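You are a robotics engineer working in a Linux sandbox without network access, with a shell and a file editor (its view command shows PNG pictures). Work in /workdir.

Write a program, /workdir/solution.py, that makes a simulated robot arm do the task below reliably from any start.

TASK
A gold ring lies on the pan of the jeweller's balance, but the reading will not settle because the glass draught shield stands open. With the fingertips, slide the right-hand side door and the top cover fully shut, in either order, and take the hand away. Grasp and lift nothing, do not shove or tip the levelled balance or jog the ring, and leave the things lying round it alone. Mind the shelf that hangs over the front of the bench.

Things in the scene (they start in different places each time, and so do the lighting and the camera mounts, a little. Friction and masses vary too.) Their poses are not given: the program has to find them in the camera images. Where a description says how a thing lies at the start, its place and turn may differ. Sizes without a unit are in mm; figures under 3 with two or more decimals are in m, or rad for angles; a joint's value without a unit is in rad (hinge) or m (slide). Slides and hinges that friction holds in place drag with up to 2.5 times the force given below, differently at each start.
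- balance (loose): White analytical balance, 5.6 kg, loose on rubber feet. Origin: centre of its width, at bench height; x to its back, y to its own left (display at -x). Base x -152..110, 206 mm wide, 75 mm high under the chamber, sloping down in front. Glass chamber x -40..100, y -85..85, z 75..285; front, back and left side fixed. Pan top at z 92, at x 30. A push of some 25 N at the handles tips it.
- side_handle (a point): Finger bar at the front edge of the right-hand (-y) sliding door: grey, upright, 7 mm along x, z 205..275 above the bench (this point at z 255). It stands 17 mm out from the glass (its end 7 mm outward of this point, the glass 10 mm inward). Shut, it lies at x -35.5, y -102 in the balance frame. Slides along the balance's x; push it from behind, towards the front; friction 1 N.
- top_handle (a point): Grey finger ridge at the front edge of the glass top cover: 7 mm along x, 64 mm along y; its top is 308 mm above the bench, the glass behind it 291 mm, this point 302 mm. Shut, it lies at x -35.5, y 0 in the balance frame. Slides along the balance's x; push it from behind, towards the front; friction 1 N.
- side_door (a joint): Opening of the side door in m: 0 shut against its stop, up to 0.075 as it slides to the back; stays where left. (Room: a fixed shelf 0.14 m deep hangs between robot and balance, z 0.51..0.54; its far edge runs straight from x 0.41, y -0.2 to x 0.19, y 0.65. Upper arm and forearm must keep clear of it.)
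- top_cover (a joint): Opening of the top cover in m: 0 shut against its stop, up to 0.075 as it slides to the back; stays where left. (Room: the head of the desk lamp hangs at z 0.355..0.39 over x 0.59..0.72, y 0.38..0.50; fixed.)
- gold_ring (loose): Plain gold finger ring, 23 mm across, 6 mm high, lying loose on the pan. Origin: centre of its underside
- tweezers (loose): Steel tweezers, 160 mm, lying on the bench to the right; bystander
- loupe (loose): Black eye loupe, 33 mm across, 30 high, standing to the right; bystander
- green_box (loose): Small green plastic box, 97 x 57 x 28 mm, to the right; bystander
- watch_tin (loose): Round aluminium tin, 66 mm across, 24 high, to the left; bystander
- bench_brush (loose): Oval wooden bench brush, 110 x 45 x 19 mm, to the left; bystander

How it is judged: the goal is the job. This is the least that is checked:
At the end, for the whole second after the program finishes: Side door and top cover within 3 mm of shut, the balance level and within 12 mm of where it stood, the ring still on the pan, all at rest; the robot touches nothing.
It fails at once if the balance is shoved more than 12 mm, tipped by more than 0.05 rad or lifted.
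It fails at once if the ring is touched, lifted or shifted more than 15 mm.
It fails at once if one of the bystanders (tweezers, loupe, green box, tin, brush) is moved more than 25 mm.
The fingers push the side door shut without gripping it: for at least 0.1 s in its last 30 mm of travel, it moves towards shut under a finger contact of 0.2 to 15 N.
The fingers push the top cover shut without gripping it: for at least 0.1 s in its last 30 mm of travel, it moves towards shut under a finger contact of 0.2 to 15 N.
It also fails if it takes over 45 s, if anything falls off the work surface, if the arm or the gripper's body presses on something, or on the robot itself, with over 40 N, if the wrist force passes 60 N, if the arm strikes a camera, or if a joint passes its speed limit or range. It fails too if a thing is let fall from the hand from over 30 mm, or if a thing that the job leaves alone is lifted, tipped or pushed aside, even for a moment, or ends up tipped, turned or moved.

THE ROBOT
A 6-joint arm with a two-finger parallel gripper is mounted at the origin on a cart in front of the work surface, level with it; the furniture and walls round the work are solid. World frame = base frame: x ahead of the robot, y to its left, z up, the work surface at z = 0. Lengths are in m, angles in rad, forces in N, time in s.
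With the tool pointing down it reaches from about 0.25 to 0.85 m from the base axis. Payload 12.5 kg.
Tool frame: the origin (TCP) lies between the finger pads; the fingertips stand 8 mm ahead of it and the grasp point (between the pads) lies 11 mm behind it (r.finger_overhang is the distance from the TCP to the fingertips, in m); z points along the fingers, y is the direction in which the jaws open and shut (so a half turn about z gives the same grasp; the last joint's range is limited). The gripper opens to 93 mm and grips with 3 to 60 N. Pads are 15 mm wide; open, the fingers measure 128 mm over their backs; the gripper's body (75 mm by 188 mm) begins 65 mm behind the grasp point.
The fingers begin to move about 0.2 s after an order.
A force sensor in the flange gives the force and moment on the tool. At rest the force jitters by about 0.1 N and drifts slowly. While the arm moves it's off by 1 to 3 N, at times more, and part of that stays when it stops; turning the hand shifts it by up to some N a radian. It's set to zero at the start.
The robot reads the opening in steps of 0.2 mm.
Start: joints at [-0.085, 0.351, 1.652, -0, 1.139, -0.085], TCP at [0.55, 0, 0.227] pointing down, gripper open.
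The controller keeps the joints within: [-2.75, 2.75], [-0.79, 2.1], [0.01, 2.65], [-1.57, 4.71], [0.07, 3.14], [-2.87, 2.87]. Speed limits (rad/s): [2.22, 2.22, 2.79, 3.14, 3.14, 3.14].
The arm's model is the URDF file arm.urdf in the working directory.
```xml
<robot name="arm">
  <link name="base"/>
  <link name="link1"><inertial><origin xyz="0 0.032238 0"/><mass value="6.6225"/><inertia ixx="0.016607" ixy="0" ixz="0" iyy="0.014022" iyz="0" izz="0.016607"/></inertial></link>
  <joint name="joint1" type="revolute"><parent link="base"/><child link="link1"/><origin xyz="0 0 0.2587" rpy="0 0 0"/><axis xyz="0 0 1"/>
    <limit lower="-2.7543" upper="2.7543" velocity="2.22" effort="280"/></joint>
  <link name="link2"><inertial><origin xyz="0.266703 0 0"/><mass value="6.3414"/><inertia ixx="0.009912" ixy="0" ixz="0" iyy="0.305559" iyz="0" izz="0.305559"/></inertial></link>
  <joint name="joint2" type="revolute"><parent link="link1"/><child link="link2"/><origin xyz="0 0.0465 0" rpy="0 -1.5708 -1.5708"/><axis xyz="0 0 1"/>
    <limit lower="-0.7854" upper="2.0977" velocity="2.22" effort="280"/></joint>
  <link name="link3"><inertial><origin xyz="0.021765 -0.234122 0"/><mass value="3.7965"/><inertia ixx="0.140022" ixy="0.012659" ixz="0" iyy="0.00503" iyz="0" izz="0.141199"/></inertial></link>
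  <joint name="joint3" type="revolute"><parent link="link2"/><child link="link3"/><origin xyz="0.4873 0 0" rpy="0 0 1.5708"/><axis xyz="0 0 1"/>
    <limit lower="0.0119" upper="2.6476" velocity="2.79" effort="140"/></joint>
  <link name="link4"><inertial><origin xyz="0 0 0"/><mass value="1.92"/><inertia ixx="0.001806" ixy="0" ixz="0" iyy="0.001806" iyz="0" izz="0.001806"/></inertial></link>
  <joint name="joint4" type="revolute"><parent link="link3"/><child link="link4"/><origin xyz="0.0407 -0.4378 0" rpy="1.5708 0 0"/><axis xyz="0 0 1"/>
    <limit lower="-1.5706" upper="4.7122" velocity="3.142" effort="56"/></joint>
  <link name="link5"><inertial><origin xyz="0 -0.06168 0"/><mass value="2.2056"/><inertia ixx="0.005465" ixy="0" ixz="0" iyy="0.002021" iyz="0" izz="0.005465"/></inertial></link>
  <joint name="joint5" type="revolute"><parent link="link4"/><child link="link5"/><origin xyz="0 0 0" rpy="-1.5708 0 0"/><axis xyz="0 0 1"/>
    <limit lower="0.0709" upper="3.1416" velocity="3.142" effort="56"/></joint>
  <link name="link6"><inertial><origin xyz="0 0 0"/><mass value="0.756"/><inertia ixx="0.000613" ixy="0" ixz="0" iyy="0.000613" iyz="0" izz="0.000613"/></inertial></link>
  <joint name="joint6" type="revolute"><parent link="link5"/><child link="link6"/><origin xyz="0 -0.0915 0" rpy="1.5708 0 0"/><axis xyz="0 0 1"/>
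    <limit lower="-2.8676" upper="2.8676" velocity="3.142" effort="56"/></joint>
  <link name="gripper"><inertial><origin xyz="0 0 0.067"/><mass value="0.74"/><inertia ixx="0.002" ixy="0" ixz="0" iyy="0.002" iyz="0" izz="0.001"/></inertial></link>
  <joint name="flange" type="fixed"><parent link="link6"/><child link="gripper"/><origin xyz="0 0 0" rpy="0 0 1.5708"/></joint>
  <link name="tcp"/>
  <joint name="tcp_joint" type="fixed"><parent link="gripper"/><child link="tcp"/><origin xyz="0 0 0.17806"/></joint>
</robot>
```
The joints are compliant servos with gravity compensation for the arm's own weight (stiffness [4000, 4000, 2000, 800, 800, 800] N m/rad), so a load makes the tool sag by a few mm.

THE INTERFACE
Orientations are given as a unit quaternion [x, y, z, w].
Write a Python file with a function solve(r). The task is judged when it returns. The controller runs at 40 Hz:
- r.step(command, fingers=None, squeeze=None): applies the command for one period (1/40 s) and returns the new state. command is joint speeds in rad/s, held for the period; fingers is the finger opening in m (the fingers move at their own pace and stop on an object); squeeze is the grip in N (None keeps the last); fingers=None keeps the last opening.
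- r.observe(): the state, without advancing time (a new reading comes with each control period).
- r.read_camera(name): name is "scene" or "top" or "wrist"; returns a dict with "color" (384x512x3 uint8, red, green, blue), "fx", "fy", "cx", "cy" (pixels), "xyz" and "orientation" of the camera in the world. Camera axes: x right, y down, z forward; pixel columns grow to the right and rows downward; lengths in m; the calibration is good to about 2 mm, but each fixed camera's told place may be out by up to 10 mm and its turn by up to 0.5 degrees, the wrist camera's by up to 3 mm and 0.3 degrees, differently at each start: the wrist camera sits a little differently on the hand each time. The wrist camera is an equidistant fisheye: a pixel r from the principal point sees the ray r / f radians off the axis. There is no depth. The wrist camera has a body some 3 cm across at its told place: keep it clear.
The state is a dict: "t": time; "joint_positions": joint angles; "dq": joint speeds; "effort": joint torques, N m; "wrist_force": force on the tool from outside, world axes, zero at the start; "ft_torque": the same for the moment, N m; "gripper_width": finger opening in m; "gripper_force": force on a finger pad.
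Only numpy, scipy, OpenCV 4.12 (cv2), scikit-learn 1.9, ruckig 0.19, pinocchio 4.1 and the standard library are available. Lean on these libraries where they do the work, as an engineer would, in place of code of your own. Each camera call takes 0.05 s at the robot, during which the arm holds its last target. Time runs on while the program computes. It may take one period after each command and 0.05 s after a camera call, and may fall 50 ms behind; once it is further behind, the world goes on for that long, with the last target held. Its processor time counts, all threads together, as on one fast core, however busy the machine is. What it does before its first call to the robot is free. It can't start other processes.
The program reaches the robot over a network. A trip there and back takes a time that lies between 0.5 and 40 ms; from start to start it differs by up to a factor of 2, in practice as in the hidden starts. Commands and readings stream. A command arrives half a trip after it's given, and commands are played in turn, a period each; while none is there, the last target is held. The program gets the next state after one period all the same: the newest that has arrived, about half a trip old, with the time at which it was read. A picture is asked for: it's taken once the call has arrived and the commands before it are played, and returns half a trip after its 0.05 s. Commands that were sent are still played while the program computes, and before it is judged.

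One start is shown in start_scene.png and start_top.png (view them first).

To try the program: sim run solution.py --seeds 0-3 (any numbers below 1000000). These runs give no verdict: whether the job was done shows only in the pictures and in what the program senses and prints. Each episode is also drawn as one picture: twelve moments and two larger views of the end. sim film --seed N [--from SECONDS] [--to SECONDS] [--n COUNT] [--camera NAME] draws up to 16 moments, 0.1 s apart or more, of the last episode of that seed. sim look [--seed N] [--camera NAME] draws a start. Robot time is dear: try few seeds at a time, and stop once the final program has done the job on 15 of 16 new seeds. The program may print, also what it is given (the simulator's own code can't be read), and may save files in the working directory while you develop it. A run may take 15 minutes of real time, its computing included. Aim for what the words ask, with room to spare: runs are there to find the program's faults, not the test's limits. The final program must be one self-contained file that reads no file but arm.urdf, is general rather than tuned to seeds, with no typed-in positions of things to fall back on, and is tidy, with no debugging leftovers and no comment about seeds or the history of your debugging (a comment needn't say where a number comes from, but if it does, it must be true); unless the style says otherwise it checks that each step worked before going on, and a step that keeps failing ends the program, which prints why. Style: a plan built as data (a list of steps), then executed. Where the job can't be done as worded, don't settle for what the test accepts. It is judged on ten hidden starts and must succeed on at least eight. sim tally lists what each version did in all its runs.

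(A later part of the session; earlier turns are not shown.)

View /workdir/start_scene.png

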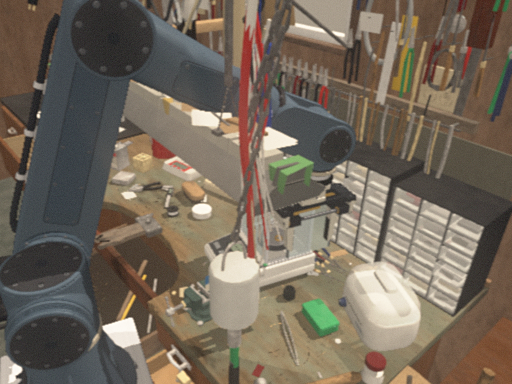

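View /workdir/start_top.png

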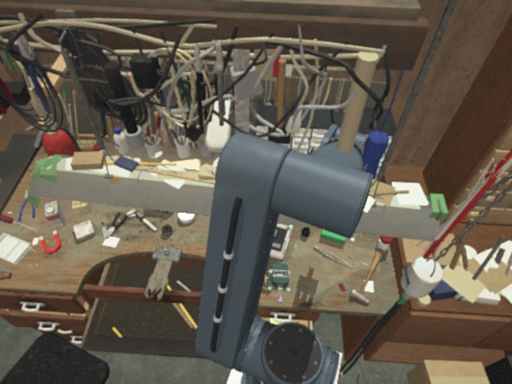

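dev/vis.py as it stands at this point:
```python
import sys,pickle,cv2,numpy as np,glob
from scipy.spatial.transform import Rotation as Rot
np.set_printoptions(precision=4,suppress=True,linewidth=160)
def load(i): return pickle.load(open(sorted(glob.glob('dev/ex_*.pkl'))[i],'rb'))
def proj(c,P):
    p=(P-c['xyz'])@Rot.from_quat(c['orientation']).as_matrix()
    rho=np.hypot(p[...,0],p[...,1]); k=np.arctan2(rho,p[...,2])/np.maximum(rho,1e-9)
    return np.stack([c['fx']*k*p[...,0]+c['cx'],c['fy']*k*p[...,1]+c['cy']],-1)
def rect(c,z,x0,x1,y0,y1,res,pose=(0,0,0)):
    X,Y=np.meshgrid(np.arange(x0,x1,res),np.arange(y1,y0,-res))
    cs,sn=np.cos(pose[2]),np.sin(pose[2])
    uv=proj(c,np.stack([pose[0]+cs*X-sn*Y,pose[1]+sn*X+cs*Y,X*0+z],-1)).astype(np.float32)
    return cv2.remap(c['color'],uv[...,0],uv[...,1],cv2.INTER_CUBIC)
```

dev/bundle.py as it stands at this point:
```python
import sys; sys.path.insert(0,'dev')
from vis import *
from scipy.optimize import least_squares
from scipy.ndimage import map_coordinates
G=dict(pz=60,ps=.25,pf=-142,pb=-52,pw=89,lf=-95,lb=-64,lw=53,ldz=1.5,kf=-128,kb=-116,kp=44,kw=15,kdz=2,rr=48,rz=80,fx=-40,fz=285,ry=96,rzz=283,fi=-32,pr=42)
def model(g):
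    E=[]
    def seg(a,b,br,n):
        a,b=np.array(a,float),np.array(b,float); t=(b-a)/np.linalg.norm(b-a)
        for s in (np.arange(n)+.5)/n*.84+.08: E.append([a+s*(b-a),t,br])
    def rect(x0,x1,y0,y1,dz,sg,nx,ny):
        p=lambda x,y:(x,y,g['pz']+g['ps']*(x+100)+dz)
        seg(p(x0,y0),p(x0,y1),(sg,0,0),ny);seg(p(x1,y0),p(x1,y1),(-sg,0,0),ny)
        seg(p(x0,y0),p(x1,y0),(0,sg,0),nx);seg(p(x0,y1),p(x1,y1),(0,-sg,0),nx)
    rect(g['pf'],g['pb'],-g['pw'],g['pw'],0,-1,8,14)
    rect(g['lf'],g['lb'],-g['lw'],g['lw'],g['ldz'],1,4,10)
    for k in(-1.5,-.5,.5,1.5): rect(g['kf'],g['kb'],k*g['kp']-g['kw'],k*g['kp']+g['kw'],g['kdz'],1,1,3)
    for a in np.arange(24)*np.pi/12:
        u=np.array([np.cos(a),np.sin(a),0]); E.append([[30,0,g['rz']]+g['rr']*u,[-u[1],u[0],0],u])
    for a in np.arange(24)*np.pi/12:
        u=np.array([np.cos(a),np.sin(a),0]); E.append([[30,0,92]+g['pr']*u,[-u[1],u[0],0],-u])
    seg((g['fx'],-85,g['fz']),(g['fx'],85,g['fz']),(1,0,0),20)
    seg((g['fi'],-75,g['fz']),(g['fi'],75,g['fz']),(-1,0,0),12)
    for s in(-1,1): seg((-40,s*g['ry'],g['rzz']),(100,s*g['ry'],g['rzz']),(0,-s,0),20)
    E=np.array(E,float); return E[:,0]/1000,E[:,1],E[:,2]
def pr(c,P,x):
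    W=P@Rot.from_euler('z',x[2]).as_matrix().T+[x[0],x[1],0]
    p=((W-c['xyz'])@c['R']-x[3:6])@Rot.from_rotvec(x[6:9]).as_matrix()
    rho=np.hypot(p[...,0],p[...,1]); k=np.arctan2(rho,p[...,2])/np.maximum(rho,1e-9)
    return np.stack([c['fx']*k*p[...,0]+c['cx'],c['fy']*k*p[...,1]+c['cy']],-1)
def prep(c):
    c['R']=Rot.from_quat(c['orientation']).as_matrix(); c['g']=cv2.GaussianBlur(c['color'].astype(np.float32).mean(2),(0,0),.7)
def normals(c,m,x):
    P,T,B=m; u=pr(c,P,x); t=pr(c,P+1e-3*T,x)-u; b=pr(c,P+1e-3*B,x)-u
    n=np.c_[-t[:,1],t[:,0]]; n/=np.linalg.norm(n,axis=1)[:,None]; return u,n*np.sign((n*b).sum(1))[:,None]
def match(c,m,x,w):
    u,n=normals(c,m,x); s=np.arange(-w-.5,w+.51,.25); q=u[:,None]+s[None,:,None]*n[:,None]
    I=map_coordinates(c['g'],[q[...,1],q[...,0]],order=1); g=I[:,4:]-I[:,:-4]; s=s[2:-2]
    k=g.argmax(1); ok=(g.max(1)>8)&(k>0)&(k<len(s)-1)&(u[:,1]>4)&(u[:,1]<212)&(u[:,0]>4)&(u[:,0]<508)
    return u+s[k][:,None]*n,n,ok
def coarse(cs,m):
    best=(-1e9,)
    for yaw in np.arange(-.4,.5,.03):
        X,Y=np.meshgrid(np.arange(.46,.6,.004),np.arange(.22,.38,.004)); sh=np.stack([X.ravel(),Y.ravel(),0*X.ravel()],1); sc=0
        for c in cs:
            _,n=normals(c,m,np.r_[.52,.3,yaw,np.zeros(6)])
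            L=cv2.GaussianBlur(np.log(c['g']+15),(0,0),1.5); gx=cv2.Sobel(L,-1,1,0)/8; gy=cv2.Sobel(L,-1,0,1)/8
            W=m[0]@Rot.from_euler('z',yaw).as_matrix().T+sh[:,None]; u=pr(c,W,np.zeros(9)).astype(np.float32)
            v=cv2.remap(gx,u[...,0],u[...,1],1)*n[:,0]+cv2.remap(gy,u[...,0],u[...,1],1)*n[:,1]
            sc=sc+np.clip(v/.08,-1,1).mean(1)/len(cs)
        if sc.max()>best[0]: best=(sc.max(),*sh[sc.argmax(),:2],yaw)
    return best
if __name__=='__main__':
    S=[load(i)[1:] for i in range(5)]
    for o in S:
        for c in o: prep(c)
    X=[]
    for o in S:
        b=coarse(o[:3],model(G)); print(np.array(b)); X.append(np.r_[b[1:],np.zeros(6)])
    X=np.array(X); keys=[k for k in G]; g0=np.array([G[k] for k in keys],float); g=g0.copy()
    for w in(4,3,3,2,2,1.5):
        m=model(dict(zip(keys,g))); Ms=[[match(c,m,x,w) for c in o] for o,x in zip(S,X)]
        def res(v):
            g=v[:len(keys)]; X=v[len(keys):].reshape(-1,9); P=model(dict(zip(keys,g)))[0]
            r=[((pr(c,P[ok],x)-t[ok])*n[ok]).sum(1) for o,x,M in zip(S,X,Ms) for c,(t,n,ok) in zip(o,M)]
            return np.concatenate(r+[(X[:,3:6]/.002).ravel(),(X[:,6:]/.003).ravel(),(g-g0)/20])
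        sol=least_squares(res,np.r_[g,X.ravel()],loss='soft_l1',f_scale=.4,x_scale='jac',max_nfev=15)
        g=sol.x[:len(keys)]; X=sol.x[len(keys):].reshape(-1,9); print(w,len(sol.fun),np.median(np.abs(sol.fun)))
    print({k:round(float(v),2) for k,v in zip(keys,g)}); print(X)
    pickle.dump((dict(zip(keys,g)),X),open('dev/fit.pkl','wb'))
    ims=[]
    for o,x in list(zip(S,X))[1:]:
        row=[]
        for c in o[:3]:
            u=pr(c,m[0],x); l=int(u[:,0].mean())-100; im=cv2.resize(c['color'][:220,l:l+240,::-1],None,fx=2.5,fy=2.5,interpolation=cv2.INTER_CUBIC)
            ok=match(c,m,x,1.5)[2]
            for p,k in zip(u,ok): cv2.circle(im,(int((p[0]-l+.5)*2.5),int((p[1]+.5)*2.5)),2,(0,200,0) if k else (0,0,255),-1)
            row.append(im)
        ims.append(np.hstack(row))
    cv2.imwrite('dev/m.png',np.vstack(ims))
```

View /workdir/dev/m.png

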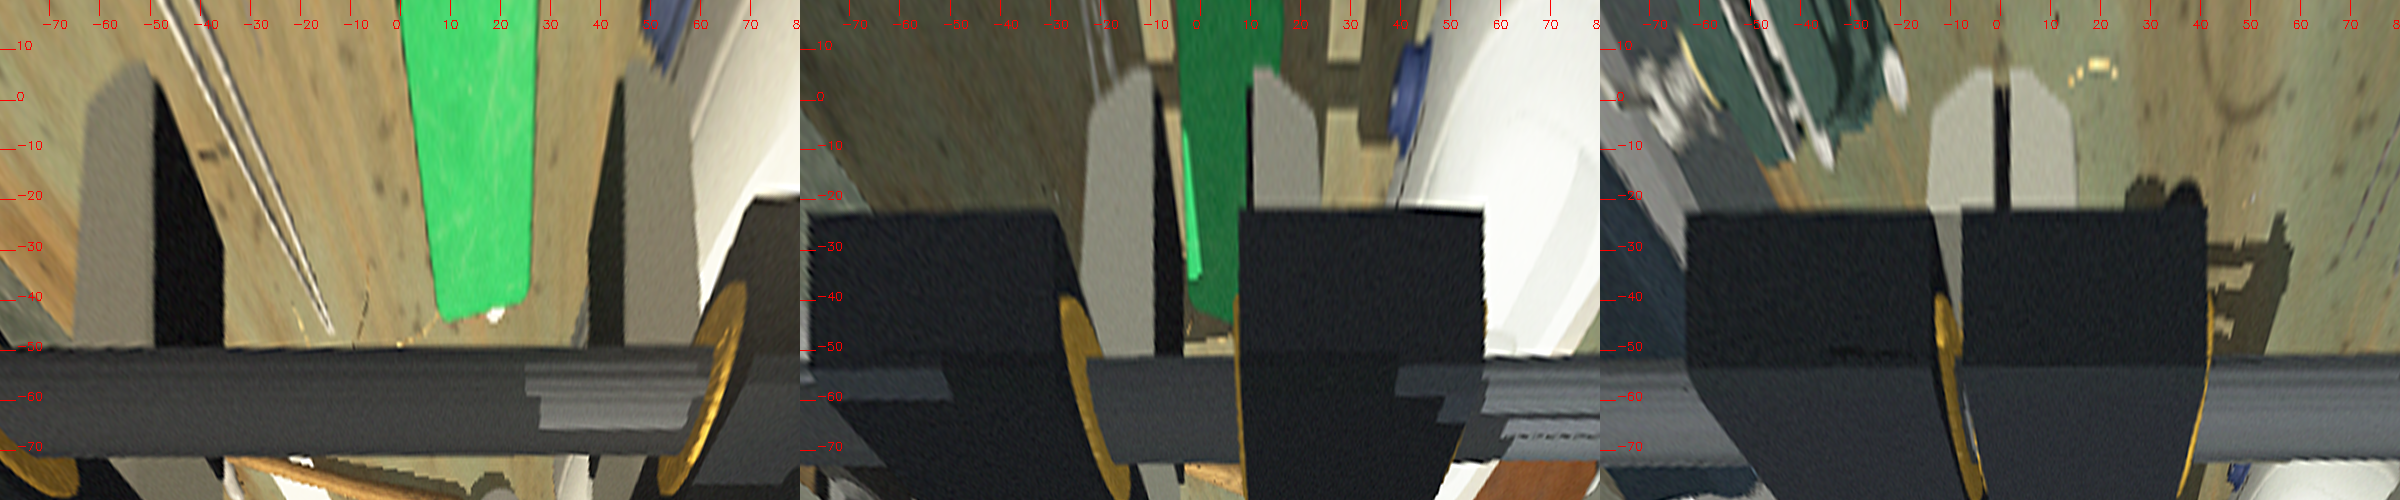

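```bash
cd /workdir; cat > solution.py <<'E'
"""Slide the side door and the top cover of a jeweller's balance shut with the closed fingertips.

The balance is located by fitting a model of its edges to wrist-camera pictures. Each slider is
then pushed from behind its handle until the wrist force shows that it rests against its stop.
Lengths are in m, angles in rad and forces in N unless a comment says otherwise.
"""
import itertools
from dataclasses import dataclass

import cv2
import numpy as np
import pinocchio as pin
import ruckig
from scipy.ndimage import map_coordinates
from scipy.optimize import least_squares
from scipy.spatial.transform import Rotation

DT = 1 / 40
TIME_LIMIT = 45.0


class StepFailed(Exception):
    """A step did not have the effect it should have."""


def turn(axes, angles):
    return Rotation.from_euler(axes, angles).as_matrix()


def transform(pose, points):
    return points @ pose.rotation.T + pose.translation


def level_pose(x, y, yaw):
    return pin.SE3(turn("z", yaw), np.array([x, y, 0.0]))


def shifted(pose, offset):
    return pin.SE3(pose.rotation, pose.translation + offset)


def hand_attitude(lean_right=0.0, lean_back=0.0, yaw=0.0):
    """Fingers down, jaws along x, camera on the left; then leant and turned by these angles."""
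    down = np.array([[0.0, 1.0, 0.0], [1.0, 0.0, 0.0], [0.0, 0.0, -1.0]])
    return turn("xyz", [lean_right, lean_back, yaw]) @ down


# ---------------------------------------------------------------- kinematics and clearance

MODEL = pin.buildModelFromUrdf("arm.urdf")
DATA = MODEL.createData()
TCP = MODEL.getFrameId("tcp")
JOINT_MIN = np.array([-2.75, -0.79, 0.01, -1.57, 0.07, -2.87])
JOINT_MAX = np.array([2.75, 2.1, 2.65, 4.71, 3.14, 2.87])

SHELF_FAR_EDGE = np.array([[0.41, -0.2], [0.19, 0.65]])
SHELF_SECTION = np.array([[-0.14, 0.51], [0.0, 0.54]])  # corners: beyond the far edge, height
LAMP_HEAD = np.array([[0.59, 0.38, 0.355], [0.72, 0.50, 0.39]])

# The links as capsules, in the frames of joints 2 and 3; the upper arm is set off to the left.
UPPER_ARM_AXIS = np.linspace([0.0, 0.0, 0.145], [0.4873, 0.0, 0.145], 40)
UPPER_ARM_RADIUS = 0.06
FOREARM_AXIS = np.linspace([0.0, 0.0, 0.0], [0.0407, -0.4378, 0.0], 40)
FOREARM_RADIUS = 0.05

# The underside of the gripper's body, and the backs of the closed fingers, in the tool frame.
HAND_BODY = np.array(list(itertools.product(
    np.linspace(-0.0375, 0.0375, 5), np.linspace(-0.094, 0.094, 13), [-0.076])))
FINGERS = np.array([
    [x, side * np.interp(z, [-0.05, -0.002, 0.008], [0.0175, 0.0135, 0.005]), z]
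    for x in (-0.0075, 0.0075) for side in (-1, 1) for z in np.linspace(-0.05, 0.008, 59)])


def forward(q):
    pin.framesForwardKinematics(MODEL, DATA, q)
    return DATA.oMf[TCP].copy()


def inverse(pose, q):
    """The joint angles near q that put the tool at the pose."""
    for _ in range(50):
        error = pin.log6(forward(q).actInv(pose)).vector
        if np.abs(error).max() < 1e-6:
            if np.all(q > JOINT_MIN) and np.all(q < JOINT_MAX):
                return q
            break
        dq = np.linalg.lstsq(pin.computeFrameJacobian(MODEL, DATA, q, TCP), error, rcond=1e-4)[0]
        q = q + dq * min(1.0, 0.3 / np.abs(dq).max())
    raise StepFailed(f"the hand cannot reach {pose.translation.round(3)}")


def box_distance(points, box):
    outside = np.maximum(0.0, np.maximum(box[0] - points, points - box[1]))
    return np.linalg.norm(outside, axis=1).min()


def shelf_distance(points):
    along = SHELF_FAR_EDGE[1] - SHELF_FAR_EDGE[0]
    across = np.array([along[1], -along[0]]) / np.linalg.norm(along)
    beyond = (points[:, :2] - SHELF_FAR_EDGE[0]) @ across
    return box_distance(np.column_stack([beyond, points[:, 2]]), SHELF_SECTION)


def clearance(q):
    """The least gap between the arm and the shelf, or between the hand and the lamp."""
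    tool = forward(q)
    return min(shelf_distance(transform(DATA.oMi[2], UPPER_ARM_AXIS)) - UPPER_ARM_RADIUS,
               shelf_distance(transform(DATA.oMi[3], FOREARM_AXIS)) - FOREARM_RADIUS,
               box_distance(transform(tool, HAND_BODY), LAMP_HEAD))


# ---------------------------------------------------------------- motion

@dataclass(frozen=True)
class Pace:
    """Limits of a move: speed, acceleration, and the change in wrist force that stops it."""
    speed: float
    acceleration: float
    force: float


TRAVEL = Pace(0.25, 0.6, 20.0)
NEAR = Pace(0.08, 0.25, 7.0)
SLIDE = Pace(0.04, 0.12, 9.0)
CREEP = Pace(0.004, 0.04, 4.5)
TURN_RADIUS = 0.2  # a turn of the hand is timed like the arc it makes at this radius


def timed_distances(length, pace):
    """The distance gone after each period of a smooth move from rest to rest."""
    request = ruckig.InputParameter(1)
    request.target_position = [length]
    request.max_velocity = [pace.speed]
    request.max_acceleration = [pace.acceleration]
    request.max_jerk = [8 * pace.acceleration]
    trajectory = ruckig.Trajectory(1)
    ruckig.Ruckig(1).calculate(request, trajectory)
    times = np.arange(DT, trajectory.duration + DT, DT)
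    return [trajectory.at_time(min(t, trajectory.duration))[0][0] for t in times]


class Arm:
    """Straight, force-guarded moves of the hand, with the fingers kept closed."""

    def __init__(self, robot):
        self.robot = robot
        self.state = robot.observe()
        self.target = np.array(self.state["joint_positions"])

    def pose(self):
        return forward(np.array(self.state["joint_positions"]))

    def step(self, q):
        self.state = self.robot.step((q - self.target) / DT, fingers=0.0)
        self.target = q
        return np.array(self.state["wrist_force"])

    def rest(self, periods=8):
        """Holds still; returns the wrist force once it has settled."""
        forces = [self.step(self.target) for _ in range(periods)]
        return np.mean(forces[-3:], axis=0)

    def move_until_touch(self, goal, pace):
        """Moves towards the goal; returns True if a force stopped the hand on the way."""
        start = forward(self.target)
        shift = goal.translation - start.translation
        twist = pin.log3(start.rotation.T @ goal.rotation)
        length = max(np.linalg.norm(shift), TURN_RADIUS * np.linalg.norm(twist), 1e-4)
        unloaded = previous = self.rest(3)
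        for distance in timed_distances(length, pace):
            share = distance / length
            pose = pin.SE3(start.rotation @ pin.exp3(share * twist),
                           start.translation + share * shift)
            force = self.step(inverse(pose, self.target))
            if np.linalg.norm((force + previous) / 2 - unloaded) > pace.force:
                return True
            previous = force
        return False

    def move(self, goal, pace):
        """Moves to the goal; on meeting an obstacle, goes back to where it began and fails."""
        start = forward(self.target)
        if self.move_until_touch(goal, pace):
            place = self.pose().translation.round(3)
            self.move_until_touch(start, Pace(NEAR.speed, NEAR.acceleration, np.inf))
            raise StepFailed(f"the hand met an obstacle at {place}")


# ---------------------------------------------------------------- finding the balance

def balance_edges():
    """Points on the balance's clear edges, their tangents, and the way to their bright sides.

    The figures are mm in the balance frame, measured from wrist-camera pictures.
    """
    rows = []

    def line(a, b, bright, count):
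        a, b = np.array(a), np.array(b)
        for share in 0.08 + 0.84 * (np.arange(count) + 0.5) / count:
            rows.append([a + share * (b - a), (b - a) / np.linalg.norm(b - a), bright])

    def patch(x0, x1, y0, y1, raised, sign, count_x, count_y):
        """A bright (sign 1) or dark (sign -1) rectangle on the sloping front."""
        def at(x, y):
            return x, y, 61.7 + 0.21 * (x + 100) + raised
        line(at(x0, y0), at(x0, y1), (sign, 0, 0), count_y)
        line(at(x1, y0), at(x1, y1), (-sign, 0, 0), count_y)
        line(at(x0, y0), at(x1, y0), (0, sign, 0), count_x)
        line(at(x0, y1), at(x1, y1), (0, -sign, 0), count_x)

    def circle(radius, z, sign):
        """A bright or dark disc round the pan's axis."""
        for angle in np.linspace(0, 2 * np.pi, 24, endpoint=False):
            out = np.array([np.cos(angle), np.sin(angle), 0])
            rows.append([[30, 0, z] + radius * out, [-out[1], out[0], 0], -sign * out])

    patch(-141.0, -51.4, -88.7, 88.7, 0.0, -1, 8, 14)           # control panel
    patch(-94.0, -63.8, -51.9, 51.9, 2.4, 1, 4, 10)             # display
    for y in (-66, -22, 22, 66):                                # keys
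        patch(-128.5, -115.1, y - 14.9, y + 14.9, 1.4, 1, 1, 3)
    circle(41.6, 92.0, 1)                                       # pan
    circle(49.6, 78.0, -1)                                      # collar under the pan
    line((-39.8, -85, 284.1), (-39.8, 85, 284.1), (1, 0, 0), 20)    # front of the top frame
    line((-32.0, -75, 284.1), (-32.0, 75, 284.1), (-1, 0, 0), 12)
    for side in (-1, 1):                                        # its side rails
        line((-40, 95.7 * side, 284.8), (100, 95.7 * side, 284.8), (0, -side, 0), 20)
    rows = np.array(rows, dtype=float)
    return rows[:, 0] / 1000, rows[:, 1], rows[:, 2]


EDGE_POINTS, EDGE_TANGENTS, EDGE_BRIGHT_SIDES = balance_edges()
MOUNT_SPREAD = np.array([0.002] * 3 + [0.003] * 3)  # likely error of the camera's place and turn
NO_MOUNT_ERROR = np.zeros(6)
FIRST_HIDDEN_ROW = 212  # the gripper fills the picture from here down
MIN_EDGE_SHARE = 0.5    # of the model's edge points that a good fit finds within a pixel


class View:
    """One picture from the fisheye wrist camera."""

    def __init__(self, shot):
        self.pose = pin.SE3(Rotation.from_quat(shot["orientation"]).as_matrix(),
                            np.array(shot["xyz"], dtype=float))
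        self.focal = np.array([shot["fx"], shot["fy"]], dtype=np.float32)
        self.centre = np.array([shot["cx"], shot["cy"]], dtype=np.float32)
        grey = shot["color"][:FIRST_HIDDEN_ROW].astype(np.float32).mean(axis=2)
        self.grey = cv2.GaussianBlur(grey, (0, 0), 0.7)
        # The gradient of the logarithm is much the same in light and in shadow.
        soft = cv2.GaussianBlur(np.log(self.grey + 15), (0, 0), 2.0)
        self.gradient = np.dstack(np.gradient(soft)[::-1])

    def pixels(self, local):
        """The pixels of points given in the camera's frame."""
        off_axis = np.maximum(np.hypot(local[..., 0], local[..., 1]), 1e-9)
        scale = np.arctan2(off_axis, local[..., 2]) / off_axis
        return local[..., :2] * scale[..., None] * self.focal + self.centre

    def project(self, points, place, mount=NO_MOUNT_ERROR):
        """The pixels of points of a balance that stands at place = (x, y, yaw)."""
        camera = self.pose * pin.SE3(pin.exp3(mount[3:]), mount[:3])
        return self.pixels(transform(camera.actInv(level_pose(*place)), points))

    def edges(self, place, mount=NO_MOUNT_ERROR):
        """The pixels of the model's edge points, and their normals from dark to bright."""
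        at = self.project(EDGE_POINTS, place, mount)
        along = self.project(EDGE_POINTS + 1e-3 * EDGE_TANGENTS, place, mount) - at
        bright = self.project(EDGE_POINTS + 1e-3 * EDGE_BRIGHT_SIDES, place, mount) - at
        normals = along[:, ::-1] * [-1, 1] / np.linalg.norm(along, axis=1, keepdims=True)
        return at, normals * np.sign(np.sum(normals * bright, axis=1, keepdims=True))

    def bench_in_sight(self):
        """The place on the bench under the middle of the unhidden picture, at half chamber height."""
        angle = (FIRST_HIDDEN_ROW / 2 - self.centre[1]) / self.focal[1]
        ray = self.pose.rotation @ [0.0, np.sin(angle), np.cos(angle)]
        return (self.pose.translation + ray * (0.18 - self.pose.translation[2]) / ray[2])[:2]

    def scores(self, places, yaw):
        """How well the model's edges suit the picture, for each (x, y) in places."""
        normals = self.edges((*places.mean(axis=0), yaw))[1][::2].astype(np.float32)
        points = transform(self.pose.actInv(level_pose(0, 0, yaw)), EDGE_POINTS[::2])
        shifts = places @ self.pose.rotation[:2]
        at = self.pixels(points.astype(np.float32) + shifts.astype(np.float32)[:, None])
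        gradient = cv2.remap(self.gradient, at, None, cv2.INTER_LINEAR)
        slope = gradient[..., 0] * normals[:, 0] + gradient[..., 1] * normals[:, 1]
        return np.clip(slope / 0.06, -1, 1).mean(axis=1)

    def match(self, place, mount, reach):
        """Finds edges within reach pixels of the model's: their indices, pixels and normals."""
        at, normals = self.edges(place, mount)
        offsets = np.arange(-reach - 0.5, reach + 0.51, 0.25)
        samples = at[:, None] + offsets[:, None] * normals[:, None]
        profile = map_coordinates(self.grey, [samples[..., 1], samples[..., 0]],
                                  order=1, cval=np.nan)
        rise = profile[:, 4:] - profile[:, :-4]
        best = rise.argmax(axis=1)
        found = np.flatnonzero((rise.max(axis=1) > 8) & (best > 0) & (best < rise.shape[1] - 1))
        return found, samples[found, best[found] + 2], normals[found]


def search_balance(views):
    """The best (x, y, yaw) on a grid over the part of the bench that the views show."""
    offsets = np.arange(-0.12, 0.121, 0.006)
    middle = np.mean([view.bench_in_sight() for view in views], axis=0)
    places = middle + np.array(list(itertools.product(offsets, offsets)))
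    yaws = np.arange(-0.7, 0.71, 0.04)
    scores = np.array([sum(view.scores(places, yaw) for view in views) for yaw in yaws])
    best_yaw, best_place = np.unravel_index(scores.argmax(), scores.shape)
    return np.array([*places[best_place], yaws[best_yaw]])


def fit_balance(views, place):
    """Refines the balance's place together with the error of the camera's mount.

    Returns the place and the share of the model's edge points found within a pixel.
    """
    def misses(x, matches):
        gaps = [np.sum((view.project(EDGE_POINTS[found], x[:3], x[3:]) - at) * normals, axis=1)
                for view, (found, at, normals) in zip(views, matches)]
        return np.concatenate([*gaps, x[3:] / MOUNT_SPREAD])

    x = np.concatenate([place, NO_MOUNT_ERROR])
    for reach in (5, 4, 3, 2, 1.5):
        matches = [view.match(x[:3], x[3:], reach) for view in views]
        fit = least_squares(misses, x, args=(matches,), loss="soft_l1", f_scale=0.4,
                            x_scale=0.002, max_nfev=15)
        x = fit.x
    return x[:3], np.sum(np.abs(fit.fun[:-6]) < 1) / (len(views) * len(EDGE_POINTS))


# ---------------------------------------------------------------- pushing a slider

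@dataclass(frozen=True)
class Slider:
    """A sliding pane and how the hand meets its handle, in the balance frame."""
    name: str
    handle_top: float
    hand_y: float
    tip_z: float
    lean_right: float
    max_hand_yaw: float  # in the world; turned further left, the hand's body would near the lamp
    way_out: tuple       # from the line of the stroke to the free air over the balance


SIDE_DOOR = Slider("side door", 0.275, -0.1065, 0.255, 0.12, np.inf, (0.0, -0.02, 0.085))
TOP_COVER = Slider("top cover", 0.308, -0.012, 0.2955, 0.26, 0.0, (0.0, 0.0, 0.045))

HANDLE_BACK_SHUT = -0.032  # x of the face that is pushed, with the slider shut
MAX_OPENING = 0.075
RUN_UP = 0.010             # gap behind a wide-open handle at which the stroke starts
STOP_WINDOW = 0.005        # the stop must be felt within this of where the pictures put it
SEATED_FORCE = 3.0         # more than a slider's friction can hold
BACK_OFF = 0.004
AMPLE_CLEARANCE = 0.035
LEANS_BACK = sorted(np.arange(-0.35, 0.36, 0.025), key=lambda lean: abs(lean - 0.15))


def pushing_pose(balance, slider, opening, lean_back):
    """The tool pose in which the fingers just touch the handle of a slider this far open."""
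    yaw = pin.log3(balance.rotation)[2]
    attitude = hand_attitude(slider.lean_right, lean_back, min(0.0, slider.max_hand_yaw - yaw))
    fingers = FINGERS @ attitude.T
    z = slider.tip_z - fingers[:, 2].min()
    lead = fingers[fingers[:, 2] + z <= slider.handle_top, 0].min()
    x = HANDLE_BACK_SHUT + opening - lead
    return balance * pin.SE3(attitude, np.array([x, slider.hand_y, z]))


def clearest_pushing_pose(balance, slider, opening, q):
    """Leans the hand so that the arm keeps off the shelf and the hand off the lamp.

    A wrist too far out brings the upper arm to the shelf, one too far in the forearm.
    Among leans with ample room, the one that leads with the fingertips is taken.
    """
    poses = [pushing_pose(balance, slider, opening, lean) for lean in LEANS_BACK]
    gaps = [min(clearance(inverse(pose, q)), AMPLE_CLEARANCE) for pose in poses]
    if max(gaps) <= 0:
        raise StepFailed(f"no room for the arm at the {slider.name}")
    return poses[int(np.argmax(gaps))]


# ---------------------------------------------------------------- the steps

class Job:
    """What the steps share: the arm, the pictures, the balance's pose and the present stroke."""

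    def __init__(self, robot):
        self.arm = Arm(robot)
        self.views = []
        self.balance = None
        self.stroke_start = self.stroke_end = None

    def along(self, offset):
        """An offset in the balance frame, in world axes."""
        return self.balance.rotation @ np.array(offset)

    def travel(self, pose):
        self.arm.move(pose, TRAVEL)

    def look(self, pose):
        self.travel(pose)
        self.arm.rest()
        self.views.append(View(self.arm.robot.read_camera("wrist")))

    def locate(self):
        views, self.views = self.views, []
        place, share = fit_balance(views, search_balance(views))
        if share < MIN_EDGE_SHARE:
            raise StepFailed(f"the balance was not recognised ({share:.0%} of its edges found)")
        self.balance = level_pose(*place)
        print(f"balance at x {place[0]:.4f}, y {place[1]:.4f}, yaw {place[2]:.3f} "
              f"({share:.0%} of its edges found)")

    def hover(self, slider):
        """Lays out the stroke and goes to the free air over its start."""
        if self.arm.state["gripper_width"] > 0.003:
            raise StepFailed("the fingers have not closed")
        self.stroke_start, self.stroke_end = (
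            clearest_pushing_pose(self.balance, slider, opening, self.arm.target)
            for opening in (MAX_OPENING + RUN_UP, 0.0))
        self.travel(shifted(self.stroke_start, self.along(slider.way_out)))

    def lower(self):
        self.arm.move(self.stroke_start, NEAR)

    def slide(self):
        """Pushes the handle, wherever it is met, to just short of the stop."""
        self.arm.move(shifted(self.stroke_end, self.along([STOP_WINDOW, 0, 0])), SLIDE)

    def seat(self, slider):
        """Creeps on until the slider resists, lets go, and checks that this was its stop."""
        back = self.along([1, 0, 0])
        self.arm.rest(4)
        self.arm.move_until_touch(shifted(self.stroke_end, -STOP_WINDOW * back), CREEP)
        pressed = self.arm.rest()
        opening = (self.arm.pose().translation - self.stroke_end.translation) @ back
        self.arm.move_until_touch(shifted(forward(self.arm.target), BACK_OFF * back),
                                  Pace(SLIDE.speed, SLIDE.acceleration, np.inf))
        force = (pressed - self.arm.rest()) @ back
        report = f"{force:.1f} N at {1000 * opening:+.1f} mm from the expected stop"
        if force < SEATED_FORCE or abs(opening) > STOP_WINDOW:
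            raise StepFailed(f"the {slider.name} did not seat ({report})")
        print(f"{slider.name} shut: {report}")

    def rise(self, slider):
        """Takes the hand from wherever it is on the stroke to the free air."""
        here = forward(self.arm.target)
        way_out = self.along(slider.way_out)
        height = self.stroke_end.translation[2] + way_out[2] if self.stroke_end else 0.0
        if here.translation[2] < height - 0.01:
            self.arm.move(shifted(here, way_out), NEAR)


# ---------------------------------------------------------------- the plan

@dataclass(frozen=True)
class Stage:
    """Steps as (method of Job, arguments...); after a failure, the recovery steps and a new try."""
    name: str
    steps: list
    recovery: list
    retry_seconds: float  # the time that the recovery and a new try need


def hand_pose(xyz, *attitude):
    return pin.SE3(hand_attitude(*attitude), np.array(xyz))


# The first move goes up and to the left, which draws the upper arm away from the shelf.
OFF_THE_SHELF = hand_pose([0.55, 0.06, 0.34])
# Views of the bench between shelf and lamp; the turned one shows up the camera's mount error.
LOOKOUTS = [hand_pose([0.46, 0.20, 0.42], 0.17, 0.0, -1.22),
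            hand_pose([0.50, 0.22, 0.43], 0.09),
            hand_pose([0.52, 0.15, 0.44], 0.31)]
PARKED = LOOKOUTS[-1]
TRIES = 2


def build_plan():
    survey = [*((Job.look, pose) for pose in LOOKOUTS), (Job.locate,)]
    plan = [Stage("leave the start", [(Job.travel, OFF_THE_SHELF)], [], 2.0),
            Stage("find the balance", survey, [], 8.0)]
    for slider in (SIDE_DOOR, TOP_COVER):
        push = [(Job.hover, slider), (Job.lower,), (Job.slide,), (Job.seat, slider),
                (Job.rise, slider)]
        plan.append(Stage(f"shut the {slider.name}", push, [(Job.rise, slider), *survey], 17.0))
    plan.append(Stage("take the hand away", [(Job.travel, PARKED)], [], 2.0))
    return plan


def run_stage(job, stage):
    """Runs a stage, trying again after a failure while there is time; returns whether it worked."""
    steps = stage.steps
    for _ in range(TRIES):
        try:
            for action, *arguments in steps:
                action(job, *arguments)
            return True
        except StepFailed as failure:
            print(f"{stage.name}: {failure}")
        if job.arm.state["t"] + stage.retry_seconds > TIME_LIMIT:
            print("no time is left for another try")
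            break
        steps = stage.recovery + stage.steps
    return False


def solve(r):
    plan = build_plan()
    job = Job(r)
    for stage in plan:
        if not run_stage(job, stage):
            print(f"gave up: could not {stage.name}")
            return
    job.arm.rest()
    print(f"done after {job.arm.state['t']:.1f} s")
E
cat > dev/off.py <<'E'
import sys,time; sys.path[:0]=['dev','.']
from vis import load,pickle,np
import solution as S, itertools, pinocchio as pin
X=pickle.load(open('dev/fit.pkl','rb'))[1]
for i in range(5):
    o=load(i)[1:]
    for idx in ([0,1,2] if i else [0,2,3],[0],[2]):
        t=time.process_time(); V=[S.View(o[k]) for k in idx]; p=S.search_balance(V); t1=time.process_time(); f,sh=S.fit_balance(V,p)
        print(i,idx,p,((f-X[i,:3])*1000).round(1),round(sh,2),round(t1-t,2),round(time.process_time()-t1,2))
    print('  wrong',[round(S.fit_balance([S.View(c) for c in o[:3]],X[i,:3]+d)[1],2) for d in ([.03,0,0],[0,.044,0],[0,0,.3],[.015,.015,0],[.008,.008,.05])])
E
OMP_NUM_THREADS=1 python3 dev/off.py
cat > dev/off2.py <<'E'
import sys; sys.path[:0]=['dev','.']
import solution as S, itertools, pinocchio as pin, numpy as np, kin
np.set_printoptions(precision=3,suppress=True,linewidth=160)
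def path(a,b,q):
    out=[]
    for s in np.linspace(0,1,12):
        T=pin.SE3(a.rotation@pin.exp3(s*pin.log3(a.rotation.T@b.rotation)),a.translation+s*(b.translation-a.translation)); q=S.inverse(T,q); out.append(q)
    return out
def parts(q,B):
    T=S.forward(q); D=S.DATA; body=S.transform(T,S.HAND_BODY); bb=S.transform(B.inverse(),body)
    return [S.shelf_distance(S.transform(D.oMi[2],S.UPPER_ARM_AXIS))-.06,S.shelf_distance(S.transform(D.oMi[3],S.FOREARM_AXIS))-.05,S.box_distance(body,S.LAMP_HEAD),
      min(S.box_distance(bb,np.array([[-.04,-.109,0],[.175,.096,.293]])),S.box_distance(bb,np.array([[-.04,-.032,0],[.045,.032,.308]]))),S.shelf_distance(body),q[0]]
print('start',np.array(parts(kin.Q0,S.level_pose(.52,.29,0))))
for x,y,yaw in itertools.product((.48,.52,.56),(.245,.335),(-.2,.1,.4)):
    B=S.level_pose(x,y,yaw); q=kin.Q0; P=[S.OFF_THE_SHELF,*S.LOOKOUTS]; L=[]
    try:
      for sl in (S.SIDE_DOOR,S.TOP_COVER):
        a,b=(S.clearest_pushing_pose(B,sl,o,q) for o in(.085,0)); w=B.rotation@sl.way_out
        P+=[S.shifted(a,w),a,b,S.shifted(b,w)]; L+=[np.degrees(np.arcsin(-(B.rotation.T@p.rotation)[0,2])) for p in(a,b)]
    except S.StepFailed as e: print(x,y,yaw,e); continue
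    P.append(S.PARKED); r=[]
    for a,b in zip(P,P[1:]):
        qs=path(a,b,q); q=qs[-1]; r+=[parts(k,B) for k in qs]
    print(x,y,yaw,np.min(r,0),np.round(L))
E
python3 dev/off2.py
```

```text
0 [0, 2, 3] [0.5015 0.288  0.02  ] [ 0.1 -0.1 -0.7] 0.68 1.76 0.07
0 [0] [0.4986 0.2871 0.02  ] [ 0.4 -2.   2. ] 0.91 0.53 0.03
0 [2] [0.5026 0.2896 0.02  ] [ 0.9 -2.   1.9] 0.77 0.52 0.03
  wrong [np.float64(0.24), np.float64(0.4), np.float64(0.23), np.float64(0.14), np.float64(0.53)]
1 [0, 1, 2] [0.5362 0.2689 0.3   ] [ 0.  -0.  -0.2] 0.82 1.67 0.09
1 [0] [0.5346 0.2674 0.3   ] [-0.2 -0.1  0. ] 0.87 0.55 0.03
1 [2] [0.5353 0.2691 0.3   ] [-0.3  0.6 -0.7] 0.85 0.58 0.03
  wrong [np.float64(0.27), np.float64(0.1), np.float64(0.27), np.float64(0.29), np.float64(0.51)]
2 [0, 1, 2] [0.5242 0.2929 0.18  ] [-0.   0.   0.1] 0.87 1.66 0.08
2 [0] [0.5226 0.2974 0.18  ] [-0.2 -1.5 -0.8] 0.86 0.53 0.04
2 [2] [0.5233 0.2991 0.18  ] [-1.7 -0.8  1.8] 0.87 0.54 0.03
  wrong [np.float64(0.3), np.float64(0.31), np.float64(0.28), np.float64(0.28), np.float64(0.56)]
3 [0, 1, 2] [0.5422 0.3229 0.02  ] [-0.   0.  -0.1] 0.88 1.27 0.06
3 [0] [0.5466 0.3214 0.02  ] [ 0.1  2.5 -0.5] 0.81 0.4 0.03
3 [2] [0.5473 0.3231 0.02  ] [2.4 0.9 1.1] 0.95 0.41 0.02
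  wrong [np.float64(0.25), np.float64(0.44), np.float64(0.33), np.float64(0.26), np.float64(0.88)]
4 [0, 1, 2] [ 0.5362  0.2629 -0.1   ] [ 0.  -0.  -0.2] 0.89 1.35 0.08
4 [0] [ 0.5406  0.2614 -0.1   ] [-1.   1.   1.2] 0.88 0.45 0.05
4 [2] [ 0.5353  0.2631 -0.1   ] [ 0.8  1.3 -0. ] 0.9 0.46 0.04
  wrong [np.float64(0.29), np.float64(0.42), np.float64(0.33), np.float64(0.24), np.float64(0.7)]
start [-0.016  0.009  0.347  0.144  0.225 -0.085]
0.48 0.245 -0.2 [0.026 0.017 0.149 0.013 0.067 0.025] [ 3. 20.  3. 10.]
0.48 0.245 0.1 [0.026 0.027 0.124 0.025 0.075 0.025] [-6. 13. -1.  7.]
0.48 0.245 0.4 [0.025 0.027 0.103 0.023 0.075 0.025] [-14.   4.  -6.   2.]
0.48 0.335 -0.2 [0.026 0.024 0.061 0.013 0.075 0.025] [ 4. 20.  6.  8.]
0.48 0.335 0.1 [0.026 0.033 0.035 0.023 0.075 0.025] [ -4.  14. -14.   7.]
0.48 0.335 0.4 [0.026 0.029 0.022 0.025 0.075 0.025] [-13.   6. -24.   2.]
0.52 0.245 -0.2 [0.026 0.025 0.142 0.025 0.075 0.025] [-6. 13. -6.  8.]
0.52 0.245 0.1 [0.026 0.024 0.123 0.02  0.075 0.025] [-16.   3. -10.   7.]
0.52 0.245 0.4 [0.01  0.026 0.102 0.013 0.075 0.025] [-20.  -7. -13.   2.]
0.52 0.335 -0.2 [0.026 0.032 0.053 0.023 0.075 0.025] [-4. 14. -3.  8.]
0.52 0.335 0.1 [0.026 0.032 0.034 0.023 0.075 0.025] [-14.   6. -19.   7.]
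0.52 0.335 0.4 [0.021 0.033 0.013 0.013 0.075 0.025] [-20.  -4. -23.   2.]
0.56 0.245 -0.2 [0.024 0.026 0.134 0.023 0.075 0.025] [-14.   4. -14.   4.]
0.56 0.245 0.1 [0.01  0.027 0.123 0.013 0.075 0.025] [-20.  -6. -19.  -1.]
0.56 0.245 0.4 no room for the arm at the side door
0.56 0.335 -0.2 [0.026 0.034 0.045 0.025 0.075 0.025] [-13.   6. -12.   7.]
0.56 0.335 0.1 [0.022 0.033 0.033 0.013 0.075 0.025] [-20.  -4. -18.   1.]
0.56 0.335 0.4 no room for the arm at the side door
```

```bash
cd /workdir; sed -i 's/^MIN_EDGE_SHARE = 0.5    #/MIN_EDGE_SHARE = 0.6    #/' solution.py; cat > dev/tail.py <<'E'


_solve=solve
def solve(r):
    import pickle,time
    log=[]; shots=[]; marks=[]
    class P:
        def observe(s): return r.observe()
        def step(s,*a,**k):
            st=r.step(*a,**k); log.append(st); return st
        def read_camera(s,n):
            c=r.read_camera(n); shots.append(c); return c
    for nm in('hover','lower','slide','seat','rise'):
        def wrap(f,nm=nm):
            def g(job,*a):
                marks.append((len(log),nm,job.balance.homogeneous)); out=f(job,*a)
                if nm=='seat': job.arm.robot.read_camera('wrist')
                return out
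            return g
        setattr(Job,nm,wrap(getattr(Job,nm)))
    p=P()
    try: _solve(p); p.read_camera('wrist')
    finally: pickle.dump((log,shots,marks),open('dev/run_%d.pkl'%int(time.time()*1000),'wb'))
E
cat solution.py dev/tail.py > dev/logged.py; sim run dev/logged.py --seeds 0,2
cat > dev/plot.py <<'E'
import sys; sys.path[:0]=['dev','.']
from vis import *
import solution as S
rows=[]
for i in sys.argv[1:]:
    log,shots,marks=pickle.load(open(sorted(glob.glob('dev/run_*.pkl'))[int(i)],'rb'))
    B=marks[0][2]; F=np.array([s['wrist_force'] for s in log])@B[:3,:3]; n0=marks[0][0]+30
    im=np.full((400,2048,3),255,np.uint8); sx=2048/(len(log)-n0)
    for f in range(-4,15,2): cv2.line(im,(0,300-f*20),(2048,300-f*20),(220,220,220)); cv2.putText(im,str(f),(0,300-f*20),0,.4,0)
    for k,col in enumerate(((0,0,255),(0,160,0),(255,0,0))):
        cv2.polylines(im,[np.c_[np.arange(len(log)-n0)*sx,300-20*F[n0:,k]].astype(np.int32)],False,col,1,cv2.LINE_AA)
    for n,nm,_ in marks: u=int((n-n0)*sx); cv2.line(im,(u,0),(u,400),(0,0,0)); cv2.putText(im,'%s %.1f'%(nm,log[n]['t']),(u+2,15),0,.5,0)
    rows+=[im,np.hstack([cv2.resize(c['color'][:260,80:426,::-1],(512,384),interpolation=cv2.INTER_CUBIC) for c in shots[-4:]])]
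cv2.imwrite('dev/m.png',np.vstack(rows))
E
python3 dev/plot.py -2 -1
```

View /workdir/dev/m.png

```text
seed 0: ran (27.8 s, 0.96 s of it while the program computed)
  peaks (forces smoothed over 0.04 s; joint_speed as a share of its limit): {'wrist_N': 5.51, 'joint_speed': 0.51}
  printed:
    balance at x 0.5010, y 0.2899, yaw 0.008 (84% of its edges found)
    side door shut: 4.7 N at +0.9 mm from the expected stop
    top cover shut: 4.9 N at +1.0 mm from the expected stop
    done after 26.4 s
seed 2: ran (27.76 s, 0.68 s of it while the program computed)
  peaks (forces smoothed over 0.04 s; joint_speed as a share of its limit): {'wrist_N': 7.17, 'joint_speed': 0.51}
  printed:
    balance at x 0.5244, y 0.2973, yaw 0.172 (86% of its edges found)
    side door shut: 5.7 N at +1.1 mm from the expected stop
    top cover shut: 5.7 N at +0.6 mm from the expected stop
    done after 26.4 s
seed 0 drawn, picture: /workdir/pics/film_10_0.png
seed 2 drawn, picture: /workdir/pics/film_10_2.png
2 run
```

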